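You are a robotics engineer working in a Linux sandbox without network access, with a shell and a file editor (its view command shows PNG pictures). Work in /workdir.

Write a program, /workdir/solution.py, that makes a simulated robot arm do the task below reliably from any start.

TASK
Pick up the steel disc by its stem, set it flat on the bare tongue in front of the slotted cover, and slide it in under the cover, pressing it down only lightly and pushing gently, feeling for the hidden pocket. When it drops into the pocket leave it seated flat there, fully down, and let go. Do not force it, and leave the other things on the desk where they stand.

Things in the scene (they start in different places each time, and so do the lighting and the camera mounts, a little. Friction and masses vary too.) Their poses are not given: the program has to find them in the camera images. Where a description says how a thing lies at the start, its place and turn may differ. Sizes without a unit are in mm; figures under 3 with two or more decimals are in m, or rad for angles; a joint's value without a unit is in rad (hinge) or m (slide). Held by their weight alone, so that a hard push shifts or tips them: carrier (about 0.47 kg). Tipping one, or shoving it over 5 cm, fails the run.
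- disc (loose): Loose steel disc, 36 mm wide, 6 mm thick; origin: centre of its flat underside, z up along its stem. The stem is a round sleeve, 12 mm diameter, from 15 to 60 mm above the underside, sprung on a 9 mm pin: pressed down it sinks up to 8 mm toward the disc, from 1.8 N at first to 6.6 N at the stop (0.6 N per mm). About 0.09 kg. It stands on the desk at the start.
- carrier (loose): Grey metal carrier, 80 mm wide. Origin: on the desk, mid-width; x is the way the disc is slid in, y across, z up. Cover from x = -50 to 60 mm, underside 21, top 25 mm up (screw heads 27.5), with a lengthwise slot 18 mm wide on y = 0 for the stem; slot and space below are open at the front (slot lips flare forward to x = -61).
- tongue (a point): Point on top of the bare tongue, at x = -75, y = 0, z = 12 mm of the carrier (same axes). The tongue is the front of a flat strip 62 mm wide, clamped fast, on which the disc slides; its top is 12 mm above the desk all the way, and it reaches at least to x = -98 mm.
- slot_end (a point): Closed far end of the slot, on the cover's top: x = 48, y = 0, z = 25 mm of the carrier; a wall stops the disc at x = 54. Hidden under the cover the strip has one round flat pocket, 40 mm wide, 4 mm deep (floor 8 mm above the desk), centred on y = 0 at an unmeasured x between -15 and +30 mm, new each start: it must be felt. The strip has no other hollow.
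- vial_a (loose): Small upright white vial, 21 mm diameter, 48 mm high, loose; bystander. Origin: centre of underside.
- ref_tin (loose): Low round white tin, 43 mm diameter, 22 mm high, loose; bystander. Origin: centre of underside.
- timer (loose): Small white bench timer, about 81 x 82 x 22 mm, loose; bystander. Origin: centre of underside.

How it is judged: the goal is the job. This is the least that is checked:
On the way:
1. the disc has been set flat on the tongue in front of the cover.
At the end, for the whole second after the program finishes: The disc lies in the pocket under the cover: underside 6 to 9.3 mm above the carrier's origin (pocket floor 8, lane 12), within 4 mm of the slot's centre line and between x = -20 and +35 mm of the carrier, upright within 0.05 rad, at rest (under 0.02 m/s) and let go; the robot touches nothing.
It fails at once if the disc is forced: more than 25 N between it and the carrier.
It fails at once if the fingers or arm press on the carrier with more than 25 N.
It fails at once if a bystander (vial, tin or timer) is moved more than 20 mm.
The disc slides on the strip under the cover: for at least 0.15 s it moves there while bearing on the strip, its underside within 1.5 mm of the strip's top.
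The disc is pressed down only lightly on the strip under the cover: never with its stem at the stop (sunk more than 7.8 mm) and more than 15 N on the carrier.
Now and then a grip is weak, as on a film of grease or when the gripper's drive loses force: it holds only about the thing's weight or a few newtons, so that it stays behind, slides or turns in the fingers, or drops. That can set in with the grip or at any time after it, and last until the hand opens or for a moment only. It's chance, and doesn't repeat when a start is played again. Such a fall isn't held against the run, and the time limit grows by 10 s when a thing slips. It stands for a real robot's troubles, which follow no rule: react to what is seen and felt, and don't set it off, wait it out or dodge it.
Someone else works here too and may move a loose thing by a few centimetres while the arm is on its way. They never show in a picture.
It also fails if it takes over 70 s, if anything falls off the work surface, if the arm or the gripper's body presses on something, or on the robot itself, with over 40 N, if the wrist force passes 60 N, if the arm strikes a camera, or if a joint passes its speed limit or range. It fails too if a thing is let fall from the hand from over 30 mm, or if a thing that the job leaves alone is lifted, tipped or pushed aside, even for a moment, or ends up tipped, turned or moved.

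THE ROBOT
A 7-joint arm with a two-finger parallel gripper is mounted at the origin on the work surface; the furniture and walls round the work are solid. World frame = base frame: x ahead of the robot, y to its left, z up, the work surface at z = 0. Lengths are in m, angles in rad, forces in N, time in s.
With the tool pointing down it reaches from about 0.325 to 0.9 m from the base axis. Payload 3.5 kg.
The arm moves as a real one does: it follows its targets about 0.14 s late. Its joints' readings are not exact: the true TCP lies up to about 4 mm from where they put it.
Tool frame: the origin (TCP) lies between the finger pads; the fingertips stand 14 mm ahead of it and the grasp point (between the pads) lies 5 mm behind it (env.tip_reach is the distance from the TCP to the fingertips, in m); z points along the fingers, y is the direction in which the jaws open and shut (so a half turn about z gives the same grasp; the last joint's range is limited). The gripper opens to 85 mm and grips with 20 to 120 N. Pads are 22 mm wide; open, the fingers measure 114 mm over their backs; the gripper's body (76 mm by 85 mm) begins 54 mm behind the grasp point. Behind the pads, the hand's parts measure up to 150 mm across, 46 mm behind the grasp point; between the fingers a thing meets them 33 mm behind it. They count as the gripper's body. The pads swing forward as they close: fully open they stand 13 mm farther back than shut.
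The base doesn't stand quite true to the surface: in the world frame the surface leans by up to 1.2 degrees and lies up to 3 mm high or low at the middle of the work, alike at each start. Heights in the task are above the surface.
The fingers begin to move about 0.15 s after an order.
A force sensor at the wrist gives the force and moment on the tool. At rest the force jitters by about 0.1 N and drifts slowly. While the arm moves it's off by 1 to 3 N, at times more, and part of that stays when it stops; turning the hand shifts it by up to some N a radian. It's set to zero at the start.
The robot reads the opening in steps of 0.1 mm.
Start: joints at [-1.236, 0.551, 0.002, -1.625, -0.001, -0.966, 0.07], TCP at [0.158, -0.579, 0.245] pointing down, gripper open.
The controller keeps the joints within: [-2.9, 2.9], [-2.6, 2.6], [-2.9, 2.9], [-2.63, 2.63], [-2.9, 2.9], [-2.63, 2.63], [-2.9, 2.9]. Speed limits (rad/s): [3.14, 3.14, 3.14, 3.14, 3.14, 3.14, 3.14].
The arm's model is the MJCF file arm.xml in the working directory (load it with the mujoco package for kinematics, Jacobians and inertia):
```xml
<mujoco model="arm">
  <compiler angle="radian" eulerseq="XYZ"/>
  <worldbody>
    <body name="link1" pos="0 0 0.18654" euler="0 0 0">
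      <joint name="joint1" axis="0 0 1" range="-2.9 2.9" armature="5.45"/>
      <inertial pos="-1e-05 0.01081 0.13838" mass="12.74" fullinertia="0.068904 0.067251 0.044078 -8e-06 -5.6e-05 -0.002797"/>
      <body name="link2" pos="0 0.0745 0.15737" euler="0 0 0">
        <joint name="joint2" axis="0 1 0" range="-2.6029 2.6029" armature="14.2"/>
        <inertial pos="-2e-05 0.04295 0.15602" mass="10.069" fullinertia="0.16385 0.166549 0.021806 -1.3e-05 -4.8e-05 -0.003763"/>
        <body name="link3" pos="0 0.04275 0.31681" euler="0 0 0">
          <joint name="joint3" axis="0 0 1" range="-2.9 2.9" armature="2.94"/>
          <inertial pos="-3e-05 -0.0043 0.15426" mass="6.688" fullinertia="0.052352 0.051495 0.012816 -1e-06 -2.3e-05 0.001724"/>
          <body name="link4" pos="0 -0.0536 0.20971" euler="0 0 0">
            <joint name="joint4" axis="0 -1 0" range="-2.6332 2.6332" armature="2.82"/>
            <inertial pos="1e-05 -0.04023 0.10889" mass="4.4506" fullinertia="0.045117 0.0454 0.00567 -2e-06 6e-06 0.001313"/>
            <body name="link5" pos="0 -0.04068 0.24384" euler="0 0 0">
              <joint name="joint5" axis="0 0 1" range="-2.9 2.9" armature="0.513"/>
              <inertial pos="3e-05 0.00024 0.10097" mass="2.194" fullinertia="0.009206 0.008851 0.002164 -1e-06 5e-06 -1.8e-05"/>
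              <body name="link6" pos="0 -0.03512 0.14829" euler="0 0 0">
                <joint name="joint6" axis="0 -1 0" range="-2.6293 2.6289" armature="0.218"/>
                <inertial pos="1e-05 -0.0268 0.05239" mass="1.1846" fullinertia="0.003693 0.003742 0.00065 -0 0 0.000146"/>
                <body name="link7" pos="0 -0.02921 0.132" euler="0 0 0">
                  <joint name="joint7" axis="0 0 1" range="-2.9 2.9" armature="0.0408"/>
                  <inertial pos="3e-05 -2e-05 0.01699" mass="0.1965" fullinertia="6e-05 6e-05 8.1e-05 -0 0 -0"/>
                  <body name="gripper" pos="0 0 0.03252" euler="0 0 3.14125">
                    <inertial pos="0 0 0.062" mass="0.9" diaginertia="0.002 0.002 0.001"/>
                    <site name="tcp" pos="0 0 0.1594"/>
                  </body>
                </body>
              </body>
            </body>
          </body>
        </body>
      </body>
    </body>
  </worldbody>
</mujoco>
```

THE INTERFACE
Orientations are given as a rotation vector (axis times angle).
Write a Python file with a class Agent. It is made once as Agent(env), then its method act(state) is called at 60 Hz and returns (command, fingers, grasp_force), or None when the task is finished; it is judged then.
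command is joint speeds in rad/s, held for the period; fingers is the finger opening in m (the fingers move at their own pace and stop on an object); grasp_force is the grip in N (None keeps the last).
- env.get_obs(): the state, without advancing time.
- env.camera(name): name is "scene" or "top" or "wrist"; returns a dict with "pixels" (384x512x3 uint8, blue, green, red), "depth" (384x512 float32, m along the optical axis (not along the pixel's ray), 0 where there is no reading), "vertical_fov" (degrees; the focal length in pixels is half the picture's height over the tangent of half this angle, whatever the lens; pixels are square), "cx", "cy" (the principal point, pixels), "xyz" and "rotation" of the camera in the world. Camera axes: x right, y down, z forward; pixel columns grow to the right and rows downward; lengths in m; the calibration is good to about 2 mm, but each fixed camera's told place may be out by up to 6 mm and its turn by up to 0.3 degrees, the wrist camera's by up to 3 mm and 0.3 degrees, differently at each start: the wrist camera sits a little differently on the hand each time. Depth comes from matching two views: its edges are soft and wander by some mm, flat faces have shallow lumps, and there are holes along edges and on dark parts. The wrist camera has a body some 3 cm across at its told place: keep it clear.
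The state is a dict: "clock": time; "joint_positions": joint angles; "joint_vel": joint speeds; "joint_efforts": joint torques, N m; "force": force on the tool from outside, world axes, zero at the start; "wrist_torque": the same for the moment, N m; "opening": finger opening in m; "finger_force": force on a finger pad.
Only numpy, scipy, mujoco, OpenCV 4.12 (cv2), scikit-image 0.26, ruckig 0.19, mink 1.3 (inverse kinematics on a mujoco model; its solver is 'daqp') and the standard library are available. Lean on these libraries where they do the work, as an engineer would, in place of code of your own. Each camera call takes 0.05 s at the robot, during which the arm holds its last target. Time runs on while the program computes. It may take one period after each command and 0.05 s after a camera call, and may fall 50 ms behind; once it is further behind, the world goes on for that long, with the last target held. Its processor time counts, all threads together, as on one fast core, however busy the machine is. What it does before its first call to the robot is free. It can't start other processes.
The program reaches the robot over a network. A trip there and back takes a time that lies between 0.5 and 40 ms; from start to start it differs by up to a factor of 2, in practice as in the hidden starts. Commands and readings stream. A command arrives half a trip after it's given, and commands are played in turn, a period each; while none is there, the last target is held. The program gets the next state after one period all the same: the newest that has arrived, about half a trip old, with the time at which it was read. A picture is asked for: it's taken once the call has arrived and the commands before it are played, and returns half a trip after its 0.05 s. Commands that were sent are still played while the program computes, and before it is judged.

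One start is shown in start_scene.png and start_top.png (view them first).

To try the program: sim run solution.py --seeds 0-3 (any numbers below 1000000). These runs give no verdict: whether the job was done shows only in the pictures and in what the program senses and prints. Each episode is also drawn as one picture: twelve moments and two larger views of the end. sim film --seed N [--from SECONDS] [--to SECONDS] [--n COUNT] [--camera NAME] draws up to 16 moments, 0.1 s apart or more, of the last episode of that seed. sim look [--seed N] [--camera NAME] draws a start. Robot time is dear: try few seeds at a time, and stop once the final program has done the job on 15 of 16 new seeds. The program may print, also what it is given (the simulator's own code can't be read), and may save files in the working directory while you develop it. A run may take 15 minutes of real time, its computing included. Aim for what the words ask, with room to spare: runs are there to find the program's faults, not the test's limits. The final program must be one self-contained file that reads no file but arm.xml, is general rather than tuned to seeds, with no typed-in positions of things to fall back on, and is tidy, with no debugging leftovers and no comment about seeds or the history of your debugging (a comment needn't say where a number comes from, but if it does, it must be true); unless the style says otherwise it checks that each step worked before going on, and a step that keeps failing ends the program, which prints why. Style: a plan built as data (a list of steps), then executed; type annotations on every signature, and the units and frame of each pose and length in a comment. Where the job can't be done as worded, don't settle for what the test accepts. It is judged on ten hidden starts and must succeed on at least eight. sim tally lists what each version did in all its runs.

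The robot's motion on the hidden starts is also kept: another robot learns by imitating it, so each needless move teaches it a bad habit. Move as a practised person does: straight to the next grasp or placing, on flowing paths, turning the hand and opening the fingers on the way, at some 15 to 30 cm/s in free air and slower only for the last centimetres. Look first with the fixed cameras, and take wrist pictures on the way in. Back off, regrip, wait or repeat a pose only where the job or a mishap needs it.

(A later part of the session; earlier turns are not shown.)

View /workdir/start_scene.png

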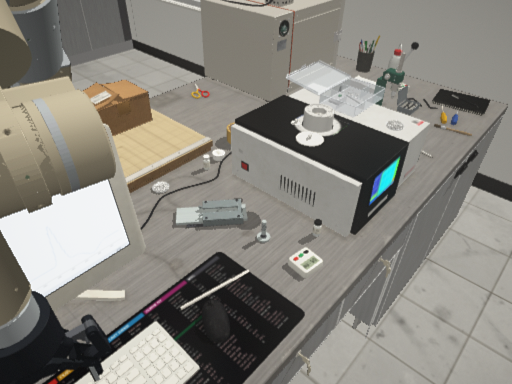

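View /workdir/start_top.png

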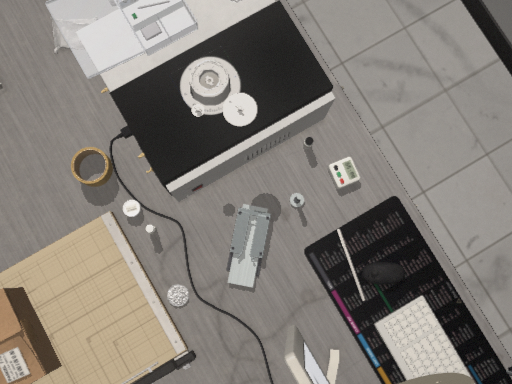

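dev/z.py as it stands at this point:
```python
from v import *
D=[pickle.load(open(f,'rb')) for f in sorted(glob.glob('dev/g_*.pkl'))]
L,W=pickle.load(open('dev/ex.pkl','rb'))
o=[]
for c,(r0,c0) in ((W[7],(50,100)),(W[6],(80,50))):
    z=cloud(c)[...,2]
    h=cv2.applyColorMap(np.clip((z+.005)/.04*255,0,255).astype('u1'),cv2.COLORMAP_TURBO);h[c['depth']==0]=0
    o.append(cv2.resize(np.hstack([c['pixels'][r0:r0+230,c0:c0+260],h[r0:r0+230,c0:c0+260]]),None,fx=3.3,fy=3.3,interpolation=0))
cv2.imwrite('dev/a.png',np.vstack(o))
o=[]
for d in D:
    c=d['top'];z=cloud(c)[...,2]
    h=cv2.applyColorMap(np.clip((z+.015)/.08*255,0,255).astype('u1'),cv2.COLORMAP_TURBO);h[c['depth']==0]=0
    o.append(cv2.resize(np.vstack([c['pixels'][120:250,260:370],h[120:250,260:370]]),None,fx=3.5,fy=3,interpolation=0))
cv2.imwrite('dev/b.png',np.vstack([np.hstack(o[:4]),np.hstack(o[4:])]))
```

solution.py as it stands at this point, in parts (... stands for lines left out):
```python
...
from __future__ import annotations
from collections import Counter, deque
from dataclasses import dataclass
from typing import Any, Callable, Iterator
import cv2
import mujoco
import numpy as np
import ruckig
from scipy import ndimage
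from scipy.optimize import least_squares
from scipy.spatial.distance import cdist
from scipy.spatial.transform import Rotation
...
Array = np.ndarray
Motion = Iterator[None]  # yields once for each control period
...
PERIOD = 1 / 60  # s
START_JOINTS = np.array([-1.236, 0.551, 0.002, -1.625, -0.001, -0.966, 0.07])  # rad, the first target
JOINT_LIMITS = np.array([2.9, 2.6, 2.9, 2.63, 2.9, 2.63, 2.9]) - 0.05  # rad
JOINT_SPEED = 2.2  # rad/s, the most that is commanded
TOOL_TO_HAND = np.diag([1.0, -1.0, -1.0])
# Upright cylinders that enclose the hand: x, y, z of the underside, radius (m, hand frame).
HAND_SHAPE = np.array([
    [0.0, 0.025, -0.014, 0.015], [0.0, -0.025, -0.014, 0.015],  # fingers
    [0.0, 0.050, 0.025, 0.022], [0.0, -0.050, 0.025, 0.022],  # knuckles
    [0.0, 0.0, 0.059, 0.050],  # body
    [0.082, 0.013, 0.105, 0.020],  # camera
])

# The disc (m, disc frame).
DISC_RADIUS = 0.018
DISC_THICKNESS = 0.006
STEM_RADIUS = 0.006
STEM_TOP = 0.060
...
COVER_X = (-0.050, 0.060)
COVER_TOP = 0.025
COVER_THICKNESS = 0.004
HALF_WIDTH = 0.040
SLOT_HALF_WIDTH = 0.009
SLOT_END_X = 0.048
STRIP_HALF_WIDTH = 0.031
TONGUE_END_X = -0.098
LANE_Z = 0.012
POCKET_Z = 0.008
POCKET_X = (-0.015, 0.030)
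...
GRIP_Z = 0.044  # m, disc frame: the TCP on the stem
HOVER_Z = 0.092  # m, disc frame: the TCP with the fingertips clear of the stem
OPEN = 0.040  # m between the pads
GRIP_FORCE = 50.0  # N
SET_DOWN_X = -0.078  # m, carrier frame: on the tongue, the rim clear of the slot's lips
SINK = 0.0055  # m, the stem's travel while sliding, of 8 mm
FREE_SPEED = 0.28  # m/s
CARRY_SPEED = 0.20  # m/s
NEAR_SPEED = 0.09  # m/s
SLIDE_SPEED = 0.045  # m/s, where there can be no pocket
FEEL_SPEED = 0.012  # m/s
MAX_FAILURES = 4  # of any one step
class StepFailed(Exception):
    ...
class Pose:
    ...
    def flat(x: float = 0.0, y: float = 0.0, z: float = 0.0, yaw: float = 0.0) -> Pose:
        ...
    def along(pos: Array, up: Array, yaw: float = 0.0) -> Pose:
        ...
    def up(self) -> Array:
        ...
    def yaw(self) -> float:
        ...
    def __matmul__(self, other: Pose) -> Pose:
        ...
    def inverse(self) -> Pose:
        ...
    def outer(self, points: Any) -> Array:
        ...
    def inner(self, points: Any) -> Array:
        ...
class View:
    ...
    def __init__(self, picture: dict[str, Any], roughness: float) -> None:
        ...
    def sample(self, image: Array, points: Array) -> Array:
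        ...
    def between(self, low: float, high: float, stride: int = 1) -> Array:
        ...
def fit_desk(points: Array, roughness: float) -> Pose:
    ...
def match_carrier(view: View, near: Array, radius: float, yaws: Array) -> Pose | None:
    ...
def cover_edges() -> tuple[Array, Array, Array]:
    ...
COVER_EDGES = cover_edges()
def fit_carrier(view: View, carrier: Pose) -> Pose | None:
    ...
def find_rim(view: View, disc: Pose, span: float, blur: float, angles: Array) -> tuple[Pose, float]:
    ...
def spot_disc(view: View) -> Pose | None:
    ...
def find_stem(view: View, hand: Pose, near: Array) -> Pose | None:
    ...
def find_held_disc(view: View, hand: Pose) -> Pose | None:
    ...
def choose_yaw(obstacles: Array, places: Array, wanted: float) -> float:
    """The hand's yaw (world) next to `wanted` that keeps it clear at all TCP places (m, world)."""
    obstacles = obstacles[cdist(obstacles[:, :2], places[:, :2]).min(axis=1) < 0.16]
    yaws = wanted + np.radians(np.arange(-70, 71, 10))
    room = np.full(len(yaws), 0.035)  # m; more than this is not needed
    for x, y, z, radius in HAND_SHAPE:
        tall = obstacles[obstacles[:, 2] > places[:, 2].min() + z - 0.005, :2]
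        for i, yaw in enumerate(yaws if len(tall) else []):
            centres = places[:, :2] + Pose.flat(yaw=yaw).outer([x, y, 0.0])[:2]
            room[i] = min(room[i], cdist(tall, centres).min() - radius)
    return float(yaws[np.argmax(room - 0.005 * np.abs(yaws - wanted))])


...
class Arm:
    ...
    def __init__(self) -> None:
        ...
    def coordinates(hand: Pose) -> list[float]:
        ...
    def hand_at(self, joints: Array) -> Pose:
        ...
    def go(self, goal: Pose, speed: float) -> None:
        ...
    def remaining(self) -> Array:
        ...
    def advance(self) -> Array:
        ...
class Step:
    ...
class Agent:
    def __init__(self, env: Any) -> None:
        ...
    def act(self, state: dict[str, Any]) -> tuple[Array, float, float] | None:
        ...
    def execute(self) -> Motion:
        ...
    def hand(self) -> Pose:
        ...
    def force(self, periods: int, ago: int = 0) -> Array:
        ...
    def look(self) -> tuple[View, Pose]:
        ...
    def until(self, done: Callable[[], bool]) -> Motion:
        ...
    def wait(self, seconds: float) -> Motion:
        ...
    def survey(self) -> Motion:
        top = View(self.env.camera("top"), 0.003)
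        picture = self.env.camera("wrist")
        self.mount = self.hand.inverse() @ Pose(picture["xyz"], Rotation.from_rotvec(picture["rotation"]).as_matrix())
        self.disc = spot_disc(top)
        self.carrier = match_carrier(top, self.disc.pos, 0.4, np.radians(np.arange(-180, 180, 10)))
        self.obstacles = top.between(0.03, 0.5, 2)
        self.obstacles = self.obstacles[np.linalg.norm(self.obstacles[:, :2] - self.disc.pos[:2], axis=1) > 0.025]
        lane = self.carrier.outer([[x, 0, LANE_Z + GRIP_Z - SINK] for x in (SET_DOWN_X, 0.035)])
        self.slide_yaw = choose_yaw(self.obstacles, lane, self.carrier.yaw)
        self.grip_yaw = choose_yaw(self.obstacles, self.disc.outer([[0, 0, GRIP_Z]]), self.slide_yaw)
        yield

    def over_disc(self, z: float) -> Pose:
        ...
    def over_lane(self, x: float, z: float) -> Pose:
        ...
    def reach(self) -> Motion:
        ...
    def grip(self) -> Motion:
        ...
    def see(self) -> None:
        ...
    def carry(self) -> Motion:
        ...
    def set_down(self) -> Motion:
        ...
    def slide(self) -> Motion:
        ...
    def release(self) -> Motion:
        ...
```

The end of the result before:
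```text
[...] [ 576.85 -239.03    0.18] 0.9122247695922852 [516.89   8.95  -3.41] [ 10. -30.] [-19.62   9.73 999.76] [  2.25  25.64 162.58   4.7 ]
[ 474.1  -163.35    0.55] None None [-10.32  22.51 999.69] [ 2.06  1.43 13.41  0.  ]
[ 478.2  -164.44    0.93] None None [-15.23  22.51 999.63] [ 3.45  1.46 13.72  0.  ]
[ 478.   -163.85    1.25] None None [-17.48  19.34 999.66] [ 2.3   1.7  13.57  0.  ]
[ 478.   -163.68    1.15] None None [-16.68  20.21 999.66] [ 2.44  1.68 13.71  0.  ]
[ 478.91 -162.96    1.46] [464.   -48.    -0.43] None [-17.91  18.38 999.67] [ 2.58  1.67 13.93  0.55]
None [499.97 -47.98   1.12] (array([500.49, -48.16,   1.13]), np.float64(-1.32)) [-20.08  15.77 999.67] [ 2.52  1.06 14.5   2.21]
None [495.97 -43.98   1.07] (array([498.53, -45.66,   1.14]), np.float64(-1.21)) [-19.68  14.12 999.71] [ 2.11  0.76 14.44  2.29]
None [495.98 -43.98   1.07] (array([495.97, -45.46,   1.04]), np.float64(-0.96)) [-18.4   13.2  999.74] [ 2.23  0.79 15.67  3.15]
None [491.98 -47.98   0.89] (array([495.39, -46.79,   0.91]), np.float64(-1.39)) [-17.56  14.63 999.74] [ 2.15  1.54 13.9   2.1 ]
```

```bash
cd /workdir; cat > dev/t2.py <<'E'
import sys,time,pickle,glob;sys.path.insert(0,'.')
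from solution import *
np.set_printoptions(precision=0,suppress=True,linewidth=200)
D=[pickle.load(open(f,'rb')) for f in sorted(glob.glob('dev/g_*.pkl'))]
yaws=np.radians(np.arange(-100,71,10));print(np.degrees(yaws))
for d in D:
    v=View(d['top'],.003);s=spot_disc(v);c=match_carrier(v,s.pos,.4,np.radians(np.arange(-20,20,2)))
    ob=v.between(.03,.5,2);lane=c.outer([[x,0,.05] for x in(-.078,.035)])
    print(c.pos*1e3,np.degrees(c.yaw))
    for nm,sh in(('kn',HAND_SHAPE[2:4]),('body',HAND_SHAPE[4:5]),('cam',HAND_SHAPE[5:])):
        print(nm,np.array([min(cdist(ob[ob[:,2]>lane[0,2]+z-.005,:2],lane[:,:2]+Pose.flat(yaw=yaw).outer([x,y,0])[:2]).min()-r for x,y,z,r in sh) for yaw in yaws])*1e3)
E
OMP_NUM_THREADS=1 python dev/t2.py
```

```text
[-100.  -90.  -80.  -70.  -60.  -50.  -40.  -30.  -20.  -10.    0.   10.   20.   30.   40.   50.   60.   70.]
[518.  -2.   2.] -2.0
kn [17. 12.  9.  6.  5.  5.  6.  9. 14. 21. 28. 37. 45. 53. 46. 38. 30. 23.]
body [26. 26. 26. 26. 26. 26. 26. 26. 26. 26. 26. 26. 26. 26. 26. 26. 26. 26.]
cam [102.  89.  75.  61.  46.  32.  19.   8.  -3. -14. -18. -18. -19. -18. -19. -15.  -8.   3.]
[524. -63.  -2.] -12.0
kn [56. 50. 47. 45. 43. 41. 42. 45. 50. 56. 63. 71. 80. 89. 81. 73. 66. 60.]
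body [63. 63. 63. 63. 63. 63. 63. 63. 63. 63. 63. 63. 63. 63. 63. 63. 63. 63.]
cam [136. 123. 109.  95.  80.  66.  53.  41.  31.  25.  19.  15.  14.  12.  12.  18.  27.  38.]
[488. -37.  -1.] -4.000000000000001
kn [62. 58. 55. 52. 50. 50. 51. 55. 60. 67. 74. 83. 91. 99. 90. 82. 74. 67.]
body [72. 72. 72. 72. 72. 72. 72. 72. 72. 72. 72. 72. 72. 72. 72. 72. 72. 72.]
cam [122. 130. 116. 102.  88.  73.  60.  48.  38.  30.  25.  23.  20.  19.  22.  29.  39.  50.]
[505.  -4.  -4.] -14.000000000000002
kn [40. 35. 31. 29. 28. 28. 30. 34. 39. 46. 54. 61. 70. 78. 70. 61. 54. 47.]
body [50. 50. 50. 50. 50. 50. 50. 50. 50. 50. 50. 50. 50. 50. 50. 50. 50. 50.]
cam [124. 113.  99.  84.  70.  56.  43.  30.  18.  11.   3.  -2.  -2.  -2.   1.   9.  16.  25.]
[517. -43.  -2.] -1.9999999999999996
kn [40. 35. 31. 28. 27. 28. 31. 35. 41. 47. 54. 61. 69. 77. 69. 61. 53. 46.]
body [49. 49. 49. 49. 49. 49. 49. 49. 49. 49. 49. 49. 49. 49. 49. 49. 49. 49.]
cam [120. 107.  94.  79.  65.  51.  37.  26.  20.  13.   5.  -2.  -4.  -2.   3.   8.  18.  27.]
[520. -51.  -5.] -2.0
kn [45. 40. 36. 32. 31. 32. 34. 36. 41. 47. 54. 61. 69. 78. 74. 66. 58. 51.]
body [55. 55. 55. 55. 55. 55. 55. 55. 55. 55. 55. 55. 55. 55. 55. 55. 55. 55.]
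cam [129. 116. 102.  87.  73.  59.  46.  34.  24.  15.   8.   5.   4.   4.   4.   8.  16.  26.]
[494.   7.  -9.] -12.000000000000002
kn [33. 29. 27. 26. 26. 26. 26. 29. 33. 39. 47. 55. 63. 72. 63. 54. 46. 39.]
body [48. 48. 48. 48. 48. 48. 48. 48. 48. 48. 48. 48. 48. 48. 48. 48. 48. 48.]
cam [118. 105.  91.  76.  62.  48.  36.  25.  16.   7.  -0.  -4.  -5.  -4.  -4.   1.  11.  23.]
[517.   9.  -3.] 4.0
kn [13.  9.  6.  4.  5.  7.  7.  9. 13. 19. 25. 33. 41. 49. 41. 32. 25. 18.]
body [29. 29. 29. 29. 29. 29. 29. 29. 29. 29. 29. 29. 29. 29. 29. 29. 29. 29.]
cam [ 97.  85.  72.  57.  43.  29.  16.   2. -10. -19. -18. -18. -18. -18. -19. -19. -13.  -3.]
```

```bash
cd /workdir; python - <<'E'
s=open('solution.py').read()
s=s.replace("[0.0, 0.050, 0.025, 0.022], [0.0, -0.050, 0.025, 0.022]","[0.0, 0.050, 0.025, 0.018], [0.0, -0.050, 0.025, 0.018]")
s=s.replace("np.arange(-70, 71, 10))\n    room = np.full(len(yaws), 0.035)","np.arange(-60, 31, 5))\n    room = np.full(len(yaws), 0.025)")
s=s.replace("""        self.obstacles = top.between""","""        self.carrier = match_carrier(top, self.carrier.pos, 0.012, self.carrier.yaw + np.radians(np.arange(-8, 9, 2)))
        self.obstacles = top.between""")
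open('solution.py','w').write(s)
E
cat > dev/wrap.py <<'E'
import sys,pickle,time,os
sys.path.insert(0,'/workdir')
import numpy as np
import solution as S
np.set_printoptions(precision=2,suppress=True,linewidth=200)
class Env:
    def __init__(s,env): s.env=env; s.pics=[]; s.tip_reach=env.tip_reach; s.a=None
    def get_obs(s): return s.env.get_obs()
    def camera(s,n):
        c=s.env.camera(n); s.pics.append(dict(c,name=n,t=s.a.state['clock'],step=getattr(s.a,'step',''))); return c
class Agent(S.Agent):
    def __init__(s,env):
        e=Env(env); e.a=s; super().__init__(e); s.log=[]
    def act(s,st):
        try: r=super().act(st)
        except Exception:
            s.dump(); raise
        c=getattr(s,'carrier',None)
        s.log.append(dict(st,step=getattr(s,'step',''),target=s.arm.target.pos,hand=s.hand.pos,q=s.arm.joints.copy(),car=c and (c.pos,c.rot),held=np.array(getattr(s,'held',np.zeros(3))),hrot=s.hand.rot))
        if r is None: s.dump()
        return r
    def dump(s):
        n='/workdir/dev/r_%d.pkl'%(time.time()*1000%1e9); print('LOG',n,'yaws',np.degrees([s.grip_yaw,s.slide_yaw,s.carrier.yaw]))
        pickle.dump((s.log,s.env.pics,(s.mount.pos,s.mount.rot)),open(n,'wb'))
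E
cat > dev/plot.py <<'E'
import pickle,sys,cv2,numpy as np
def plot(f,t0=0):
    L,P,M=pickle.load(open(f,'rb')); L=[l for l in L if l['clock']>=t0 and l['car']]
    t=np.array([l['clock'] for l in L]); cp,cr=L[-1]['car']
    F=np.array([l['force'] for l in L])@cr; T=np.array([l['wrist_torque'] for l in L])@cr
    X=(np.array([l['hand'] for l in L])-cp)@cr*1e3
    sp=np.r_[0,np.linalg.norm(np.diff(X,axis=0),axis=1)/np.maximum(np.diff(t),1e-3)]
    W=1700;im=np.full((470,W,3),255,'u1');tx=lambda a:((a-t[0])/(t[-1]-t[0])*(W-50)+40).astype(int)
    for v in range(-8,11,2):
        cv2.line(im,(40,260-v*24),(W,260-v*24),(220,)*3);cv2.putText(im,str(v),(5,264-v*24),0,.45,(0,0,0))
    for s in range(int(t[0])+1,int(t[-1])+1):
        x=int(tx(np.array(s)));cv2.line(im,(x,0),(x,470),(220,)*3);cv2.putText(im,str(s),(x,466),0,.45,(0,0,0))
    for y,c in((F[:,0],(0,0,255)),(F[:,1],(0,160,0)),(F[:,2],(255,0,0)),(X[:,0]/10,(0,0,0)),(X[:,2]/10,(200,0,200)),(sp/40-8,(0,150,255)),(np.array([l['finger_force'] for l in L])/10,(150,150,0))):
        cv2.polylines(im,[np.c_[tx(t),(260-np.clip(y,-20,20)*24).astype(int)]],False,c,1,cv2.LINE_AA)
    for i in range(1,len(L)):
        if L[i]['step']!=L[i-1]['step']: cv2.putText(im,'|'+L[i]['step'],(int(tx(t[i])),14),0,.45,(0,0,0))
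    for p in P: cv2.circle(im,(int(tx(np.array(p['t']))),25),3,(0,0,0),-1)
    return im
if __name__=='__main__':
    cv2.imwrite('dev/a.png',np.vstack([plot(f) for f in sys.argv[1:]]))
E
sim run dev/wrap.py --seeds 0-2; python dev/plot.py dev/r_*.pkl
```

View /workdir/dev/a.png

```text
seed 0: ran (17.36 s, 0.21 s of it while the program computed)
  peaks (forces smoothed over 0.04 s; joint_speed as a share of its limit): {'wrist_N': 4.75, 'joint_speed': 0.17}
  printed:
    4.84 [  0.25   0.5  -44.39] None
    5.84 [ -0.25   0.25 -44.38] (array([503.03,  -8.  ,   2.54]), np.float64(-13.09), array([-18.6,  10.5, 999.8]))
    6.19 [ -1.2    0.1  -44.16] (array([503.3 ,  -6.65,   2.68]), np.float64(-13.22), array([-19.1,   9.4, 999.8]))
    7.84 None (array([504.22,  -5.87,   2.57]), np.float64(-13.02), array([-19.4,   8.7, 999.8]))
    [34.78 -0.24  7.45]
    LOG /workdir/dev/r_213399196.pkl yaws [ -9.    -9.   -13.02]
seed 1: ran (16.71 s, 0.2 s of it while the program computed)
  peaks (forces smoothed over 0.04 s; joint_speed as a share of its limit): {'wrist_N': 4.77, 'joint_speed': 0.18}
  printed:
    4.56 None (array([493.39, -46.03,   0.45]), np.float64(-0.78), array([-12.7,  16.7, 999.8]))
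    5.17 None (array([493.54, -45.78,   0.66]), np.float64(-1.0), array([-11.7,  16.9, 999.8]))
    5.54 [ -1.     3.25 -43.93] (array([494.03, -45.2 ,   0.94]), np.float64(-1.11), array([-17.2,  13.1, 999.8]))
    7.17 [ -1.5    4.   -38.71] (array([494.46, -44.57,   1.04]), np.float64(-0.94), array([-17.1,  12.3, 999.8]))
    [35.01 -1.3   7.57]
    LOG /workdir/dev/r_213399107.pkl yaws [ 6.    6.   -0.94]
seed 2: ran (17.54 s, 0.21 s of it while the program computed)
  peaks (forces smoothed over 0.04 s; joint_speed as a share of its limit): {'wrist_N': 4.9, 'joint_speed': 0.16}; upsets: ['disc was moved 19 mm at 2.4 s']
  printed:
    4.90 [ -1.25   1.5  -44.25] None
    5.95 [ -1.25   1.25 -44.07] (array([515.94, -67.78,   0.06]), np.float64(-13.54), array([-18.3,  18.1, 999.7]))
    6.37 None (array([516.41, -67.29,   0.44]), np.float64(-13.44), array([-18.8,  16.8, 999.7]))
    8.01 [ -1.25   1.25 -38.55] (array([516.67, -66.65,   0.68]), np.float64(-13.59), array([-19.6,  15.4, 999.7]))
    [34.55 -0.21  7.18]
    LOG /workdir/dev/r_213400887.pkl yaws [ -7.    18.   -13.59]
seed 0 drawn, picture: /workdir/pics/film_12_0.png
seed 1 drawn, picture: /workdir/pics/film_12_1.png
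seed 2 drawn, picture: /workdir/pics/film_12_2.png
3 run
```

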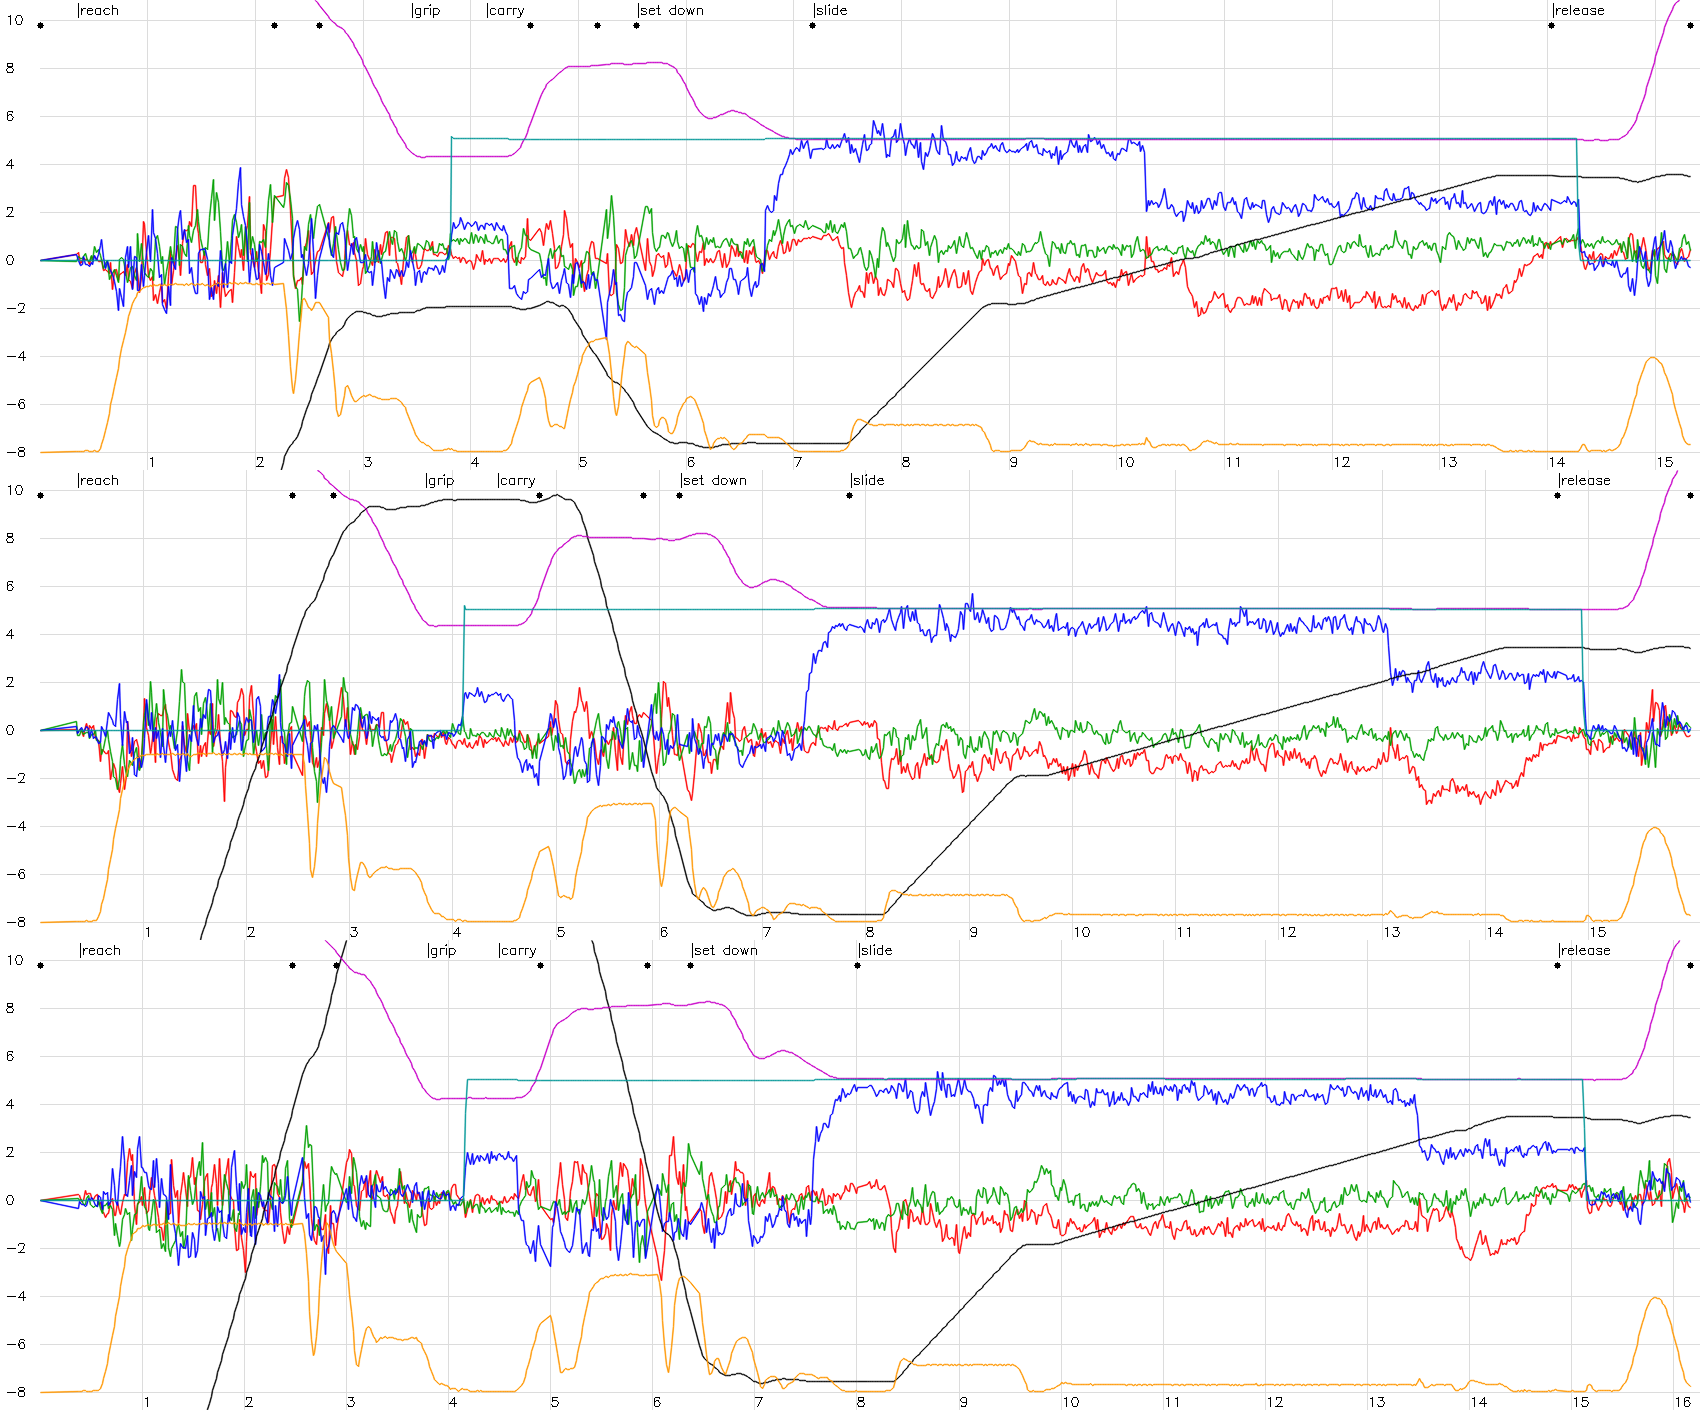

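```bash
cd /workdir; cat > dev/pics.py <<'E'
import sys,pickle,cv2,numpy as np
rows=[]
for f in sys.argv[1:]:
    L,P,M=pickle.load(open(f,'rb'));P=[p for p in P if p['name']=='wrist'][2:]
    r=[cv2.putText(cv2.resize(p['pixels'][150:310,165:305],None,fx=1.8,fy=1.8),'%s %.1f'%(p['step'],p['t']),(3,14),0,.5,(0,0,255)) for p in P]
    while r:
        rows.append(np.hstack((r[:7]+[r[0]*0]*7)[:7]));r=r[7:]
cv2.imwrite('dev/b.png',np.vstack(rows))
E
python dev/pics.py dev/r_*.pkl; python - <<'E'
import pickle,glob,numpy as np
np.set_printoptions(precision=2,suppress=True,linewidth=200)
for f in sorted(glob.glob('dev/r_*.pkl')):
    L,P,M=pickle.load(open(f,'rb'))
    for i in range(1,len(L)):
        if L[i]['step']!=L[i-1]['step']: l=L[i-1]; print(l['step'],(l['hand']-l['target'])*1e3,l['opening'],l['finger_force'])
E
```

View /workdir/dev/b.png

View /workdir/pics/film_12_0.png

```text
survey [ 0.14  2.61 -2.  ] 0.085375 0.0
reach [-2.34 -0.76  2.75] 0.04 0.0
grip [ 0.29 -0.39  0.07] 0.010375 50.44539928436279
carry [ 12.19 -22.79   0.12] 0.010375 50.19378125667572
set down [ 0.61 -0.16  0.08] 0.010375 50.75676620006561
slide [ 0.84 -0.14 -0.2 ] 0.010375 50.550445318222046
survey [ 0.14  2.61 -2.  ] 0.085375 0.0
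reach [-2.36 -1.24  2.45] 0.04 0.0
grip [ 0.33 -0.44  0.08] 0.01025 50.243051648139954
carry [ 21.85 -17.72  -1.16] 0.01025 50.052754282951355
set down [ 0.5  -0.32  0.09] 0.01025 50.604822635650635
slide [ 0.85 -0.29 -0.2 ] 0.01025 50.36502242088318
survey [ 0.15  2.6  -2.  ] 0.085375 0.0
reach [-2.48 -0.59  3.45] 0.04 0.0
grip [ 0.28 -0.52  0.08] 0.010375 50.01398026943207
carry [ 24.39 -15.16   0.58] 0.010375 49.87037122249603
set down [ 0.54 -0.45  0.13] 0.010375 50.36356508731842
slide [ 0.93 -0.29 -0.2 ] 0.010375 50.17796516418457
```

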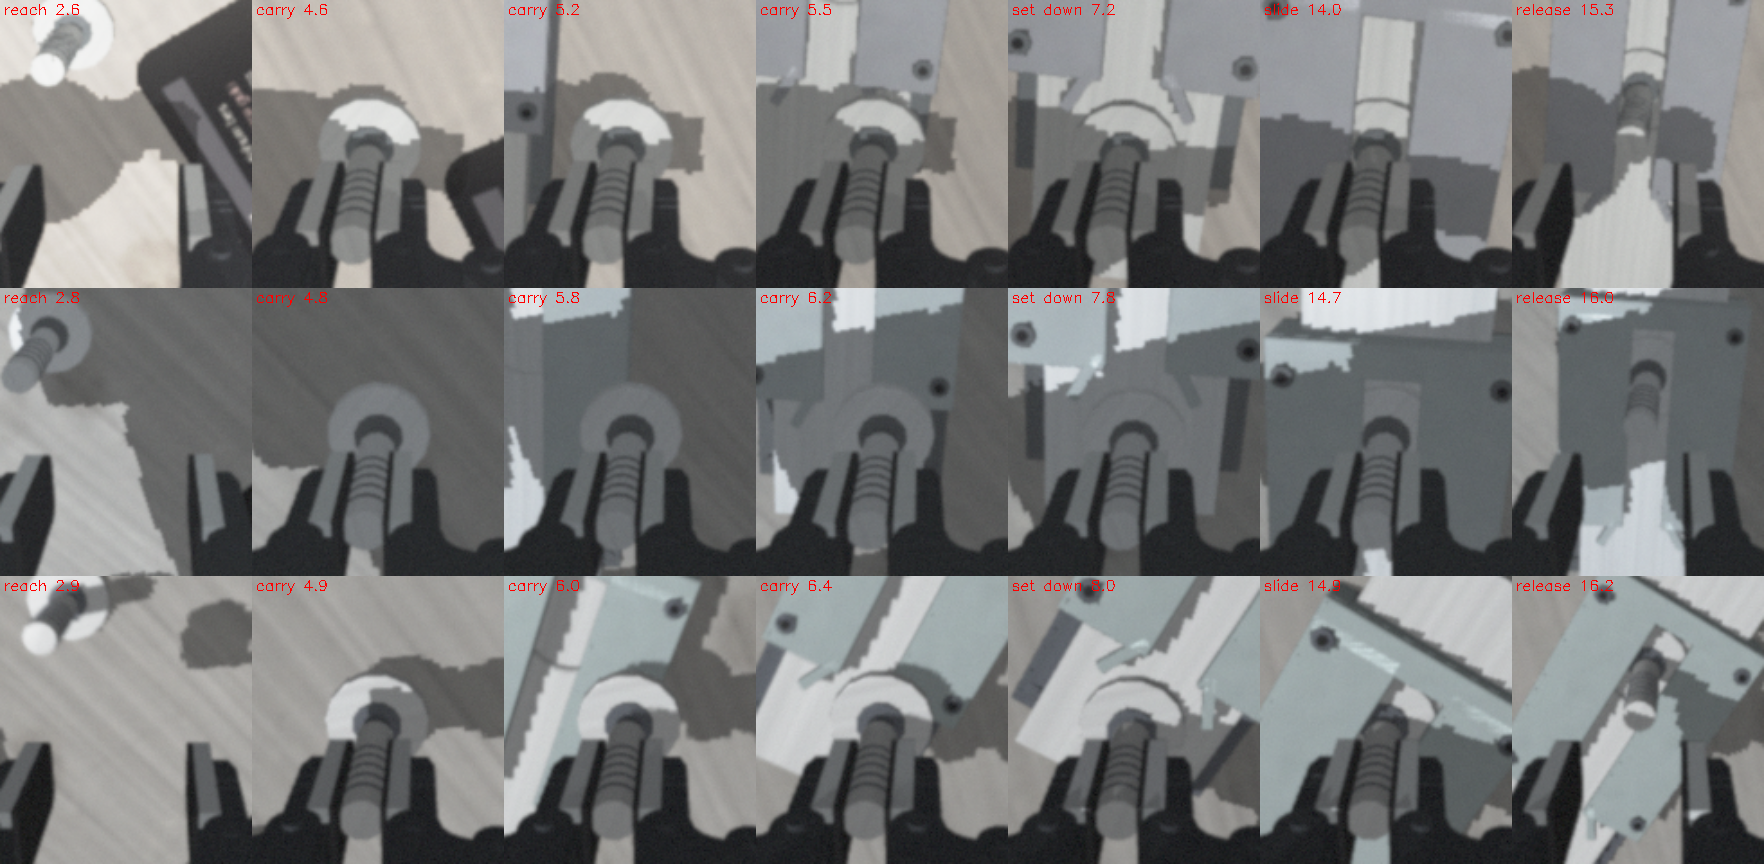

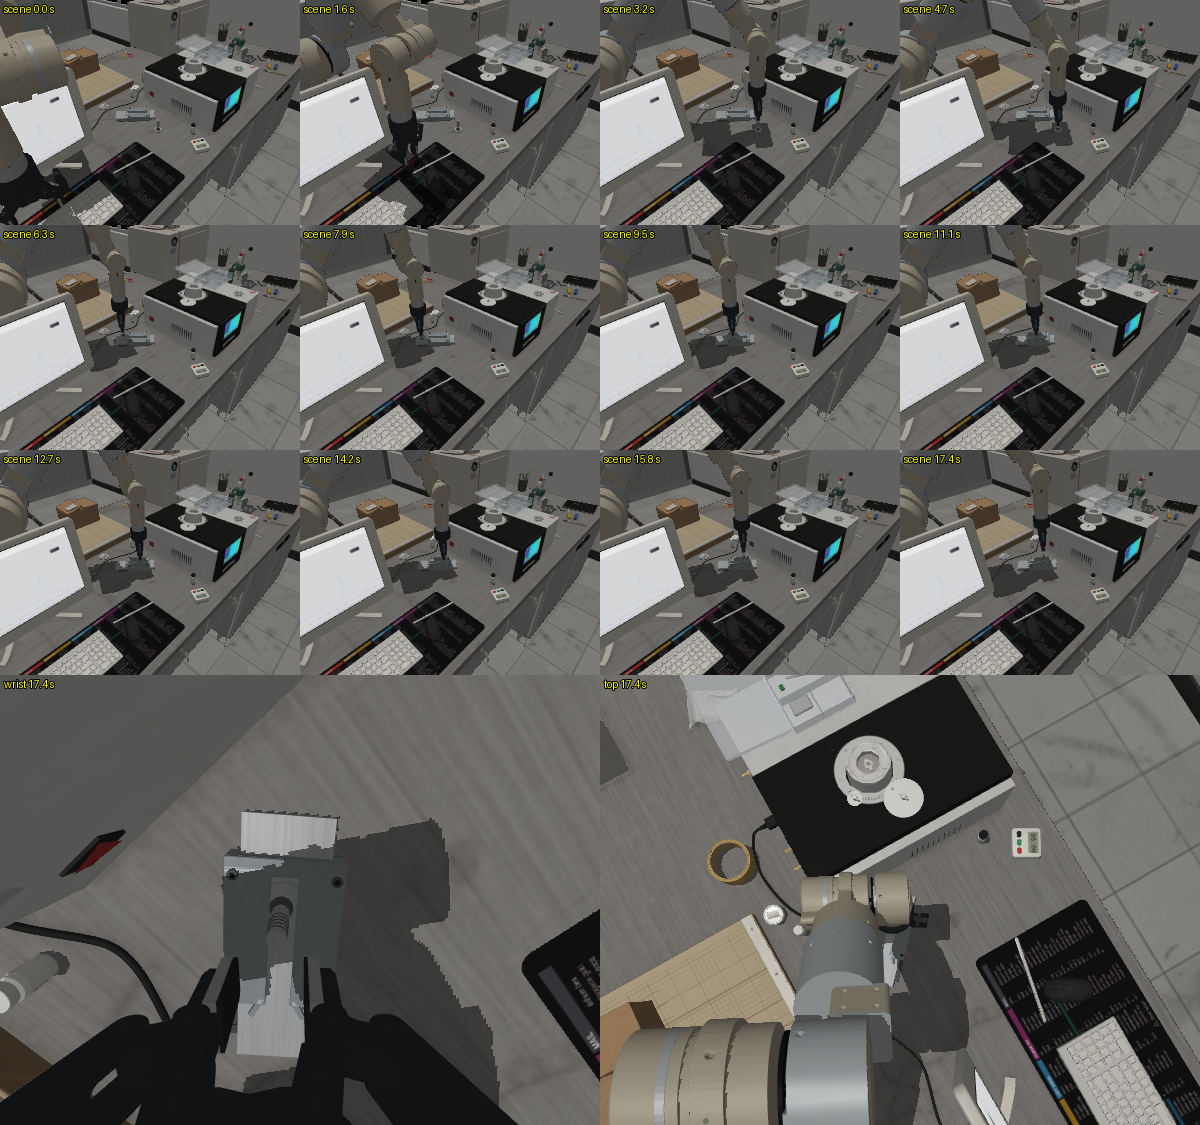

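```bash
cd /workdir; cat > dev/t3.py <<'E'
import sys,time,pickle,glob;sys.path.insert(0,'.')
from solution import *
np.set_printoptions(precision=1,suppress=True,linewidth=200)
rows=[]
for f in sorted(glob.glob('dev/r_*.pkl')):
    L,P,M=pickle.load(open(f,'rb'));M=Pose(*M);r=[]
    for p in [P[4],P[7],P[8]]:
        v=View(p,.0008);h=v.camera@M.inverse()
        z=h.inner(v.points)[...,2]
        lv={4:-.038}.get(0,0)
        im=cv2.applyColorMap(np.clip((np.nan_to_num(z)+.045)/.025*255,0,255).astype('u1'),cv2.COLORMAP_TURBO)
        r+=[cv2.resize(a[190:270,195:275],None,fx=3.7,fy=3.7,interpolation=cv2.INTER_CUBIC) for a in(p['pixels'],im)]
    rows.append(np.hstack(r))
    v=View(P[4],.0008);h=v.camera@M.inverse();q=h.inner(v.between(.005,.1))*1e3
    q=q[(abs(q[:,1]-1)<3)&(q[:,0]<22)&(q[:,0]>0)]
    print([(x,np.round(np.median(q[abs(q[:,0]-x)<.5,2]),1).item()) for x in range(4,20)])
cv2.imwrite('dev/b.png',np.vstack(rows))
E
python dev/t3.py 2>&1 | grep -v -i warn
```

View /workdir/dev/b.png

```text
  return _methods._mean(a, axis=axis, dtype=dtype,
  ret = ret.dtype.type(ret / rcount)
[(4, 0.1), (5, -2.0), (6, -6.7), (7, -36.0), (8, -36.9), (9, -37.6), (10, -38.0), (11, -37.8), (12, -37.7), (13, -37.4), (14, -37.9), (15, -38.0), (16, -39.2), (17, -38.2), (18, nan), (19, nan)]
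[(4, 8.7), (5, -3.2), (6, -12.2), (7, -35.9), (8, -37.4), (9, -37.8), (10, -38.3), (11, -38.0), (12, -38.1), (13, -37.6), (14, -38.1), (15, -38.2), (16, -38.2), (17, -38.9), (18, nan), (19, nan)]
[(4, -12.7), (5, -3.6), (6, 2.4), (7, -36.4), (8, -37.1), (9, -38.0), (10, -38.2), (11, -37.6), (12, -37.8), (13, -37.6), (14, -38.1), (15, -38.4), (16, -38.8), (17, -38.8), (18, -39.7), (19, nan)]
```

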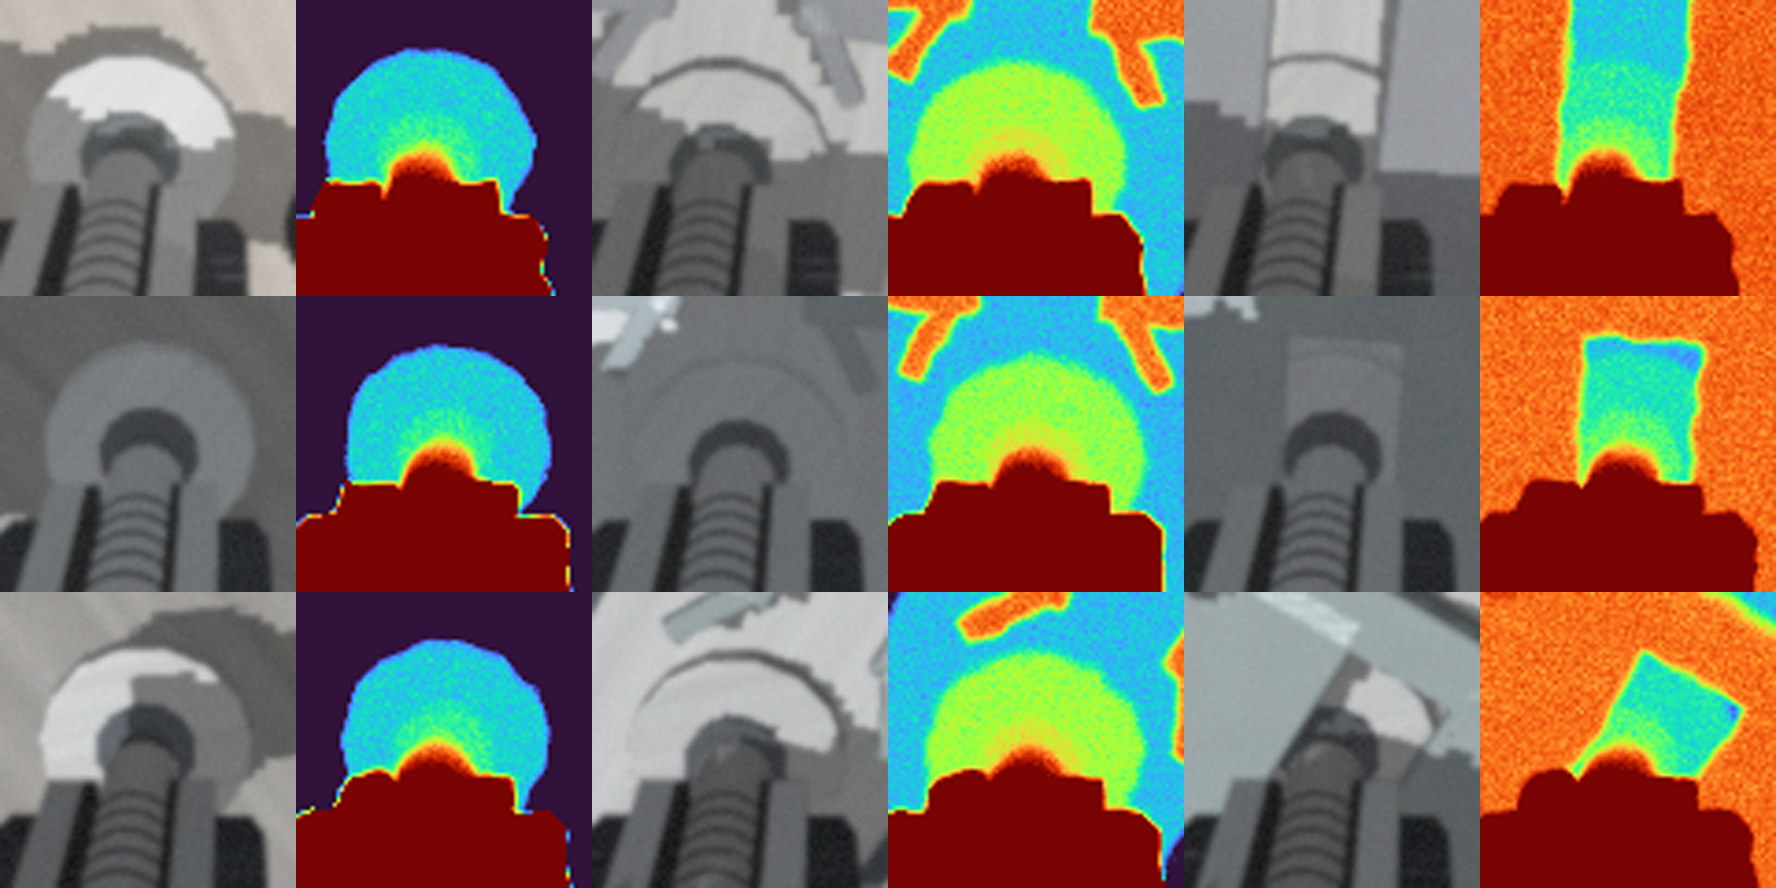

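```bash
cd /workdir; cat > dev/t3.py <<'E'
import sys,time,pickle,glob;sys.path.insert(0,'.')
from solution import *
np.set_printoptions(precision=2,suppress=True,linewidth=200)
def ring(view,disc,r,sign,angles,blur=.0007,span=.006):
    steps=np.linspace(-span,span,49);shifts=np.stack(np.meshgrid(steps,steps,[DISC_THICKNESS]),axis=-1).reshape(-1,1,3)
    rg=np.c_[np.cos(angles),np.sin(angles),0*angles]
    i,o=(view.sample(view.grey,disc.outer(shifts+rg*(r+s*blur))) for s in(-1,1))
    c=np.tanh(sign*(i-o)/.3).mean(1);b=c>c.max()-.02
    return np.r_[shifts[b,0,:2].mean(0)*1e3,c.max()]
for f in sorted(glob.glob('dev/r_*.pkl')):
    L,P,M=pickle.load(open(f,'rb'));M=Pose(*M);print(f)
    for p in P[1:4]:
        v=View(p,.0008);h=v.camera@M.inverse();q=h.inner(v.between(0.03,.5))*1e3
        q=q[(abs(q[:,0])<20)&(q[:,2]>-12)&(q[:,2]<12)&(abs(q[:,1])<60)]
        l,r=q[q[:,1]>0],q[q[:,1]<0]
        print(len(l),len(r),[np.array([np.percentile(l[:,1],k),np.percentile(r[:,1],100-k)]) for k in(10,20)],np.percentile(l[:,0],80).round(2),np.percentile(r[:,0],80).round(2))
    for p,z in zip(P[4:8],(-.044,)*3+(-.0387,)):
        v=View(p,.0008);h=v.camera@M.inverse()@Pose.flat(z=z)
        print(ring(v,h,.018,1,np.linspace(-1.4,1.4,36)),[ring(v,h,r,-1,np.linspace(-1.7,1.7,30)) for r in(.0075,.008,.0085,.009)])
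E
python dev/t3.py 2>&1 | sed 's/array//g'
```

```text
dev/r_213399107.pkl
503 326 [([ 45.86, -39.02]), ([ 46.03, -39.14])] 7.72 8.6
878 579 [([ 23.36, -17.21]), ([ 23.51, -18.36])] 8.58 9.0
875 628 [([ 23.29, -16.81]), ([ 23.45, -17.92])] 8.76 8.79
[-0.96  3.79  0.76] [([-0.03,  4.17,  0.8 ]), ([-0.68,  4.  ,  0.85]), ([-1.25,  4.  ,  0.86]), ([-1.8,  3.9,  0.8])]
[-0.93  3.75  0.77] [([0.  , 4.07, 0.86]), ([-0.68,  4.  ,  0.89]), ([-1.25,  3.93,  0.88]), ([-1.8 ,  3.85,  0.83])]
[-1.    3.43  0.71] [([0.  , 4.07, 0.86]), ([-0.68,  4.  ,  0.88]), ([-1.25,  3.93,  0.88]), ([-1.8 ,  3.85,  0.81])]
[-1.25  4.    0.59] [([0.05, 3.9 , 0.83]), ([-0.54,  3.79,  0.88]), ([-1.13,  3.75,  0.87]), ([-1.71,  3.71,  0.82])]
dev/r_213399196.pkl
456 297 [([ 42.44, -42.04]), ([ 42.63, -42.19])] 8.25 8.9
796 556 [([ 20.08, -19.75]), ([ 20.27, -20.55])] 8.74 9.07
794 562 [([ 20.13, -19.84]), ([ 20.32, -20.43])] 8.81 8.9
[0.43 0.38 0.41] [([-0.25,  0.87,  0.85]), ([-0.88,  0.75,  0.89]), ([-1.5 ,  0.82,  0.88]), ([-2.05,  0.85,  0.81])]
[-0.11  0.34  0.31] [([-0.25,  0.87,  0.85]), ([-0.92,  0.78,  0.89]), ([-1.5 ,  0.82,  0.88]), ([-2.11,  0.79,  0.81])]
[-1.2   0.13  0.27] [([-0.25,  0.82,  0.85]), ([-0.88,  0.75,  0.89]), ([-1.5 ,  0.82,  0.88]), ([-2.05,  0.85,  0.82])]
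[-1.16  0.53  0.11] [([0.07, 0.75, 0.86]), ([-0.63,  0.75,  0.89]), ([-1.25,  0.68,  0.88]), ([-1.82,  0.64,  0.8 ])]
dev/r_213400887.pkl
588 325 [([ 43.42, -41.66]), ([ 43.62, -41.87])] 7.04 7.32
857 580 [([ 20.78, -19.32]), ([ 21.02, -20.33])] 7.42 7.64
879 600 [([ 20.96, -19.44]), ([ 21.19, -20.25])] 7.54 7.69
[-1.04  1.29  0.76] [([-0.25,  1.38,  0.88]), ([-0.83,  1.28,  0.92]), ([-1.5 ,  1.43,  0.91]), ([-2.07,  1.39,  0.85])]
[-1.03  1.22  0.78] [([-0.11,  1.33,  0.9 ]), ([-0.75,  1.32,  0.93]), ([-1.38,  1.3 ,  0.92]), ([-2.  ,  1.38,  0.86])]
[-1.13  1.    0.69] [([-0.17,  1.28,  0.9 ]), ([-0.78,  1.28,  0.93]), ([-1.38,  1.3 ,  0.92]), ([-2.  ,  1.38,  0.86])]
[-1.13  1.25  0.61] [([0.13, 1.25, 0.9 ]), ([-0.5 ,  1.25,  0.93]), ([-1.17,  1.28,  0.92]), ([-1.75,  1.32,  0.87])]
```

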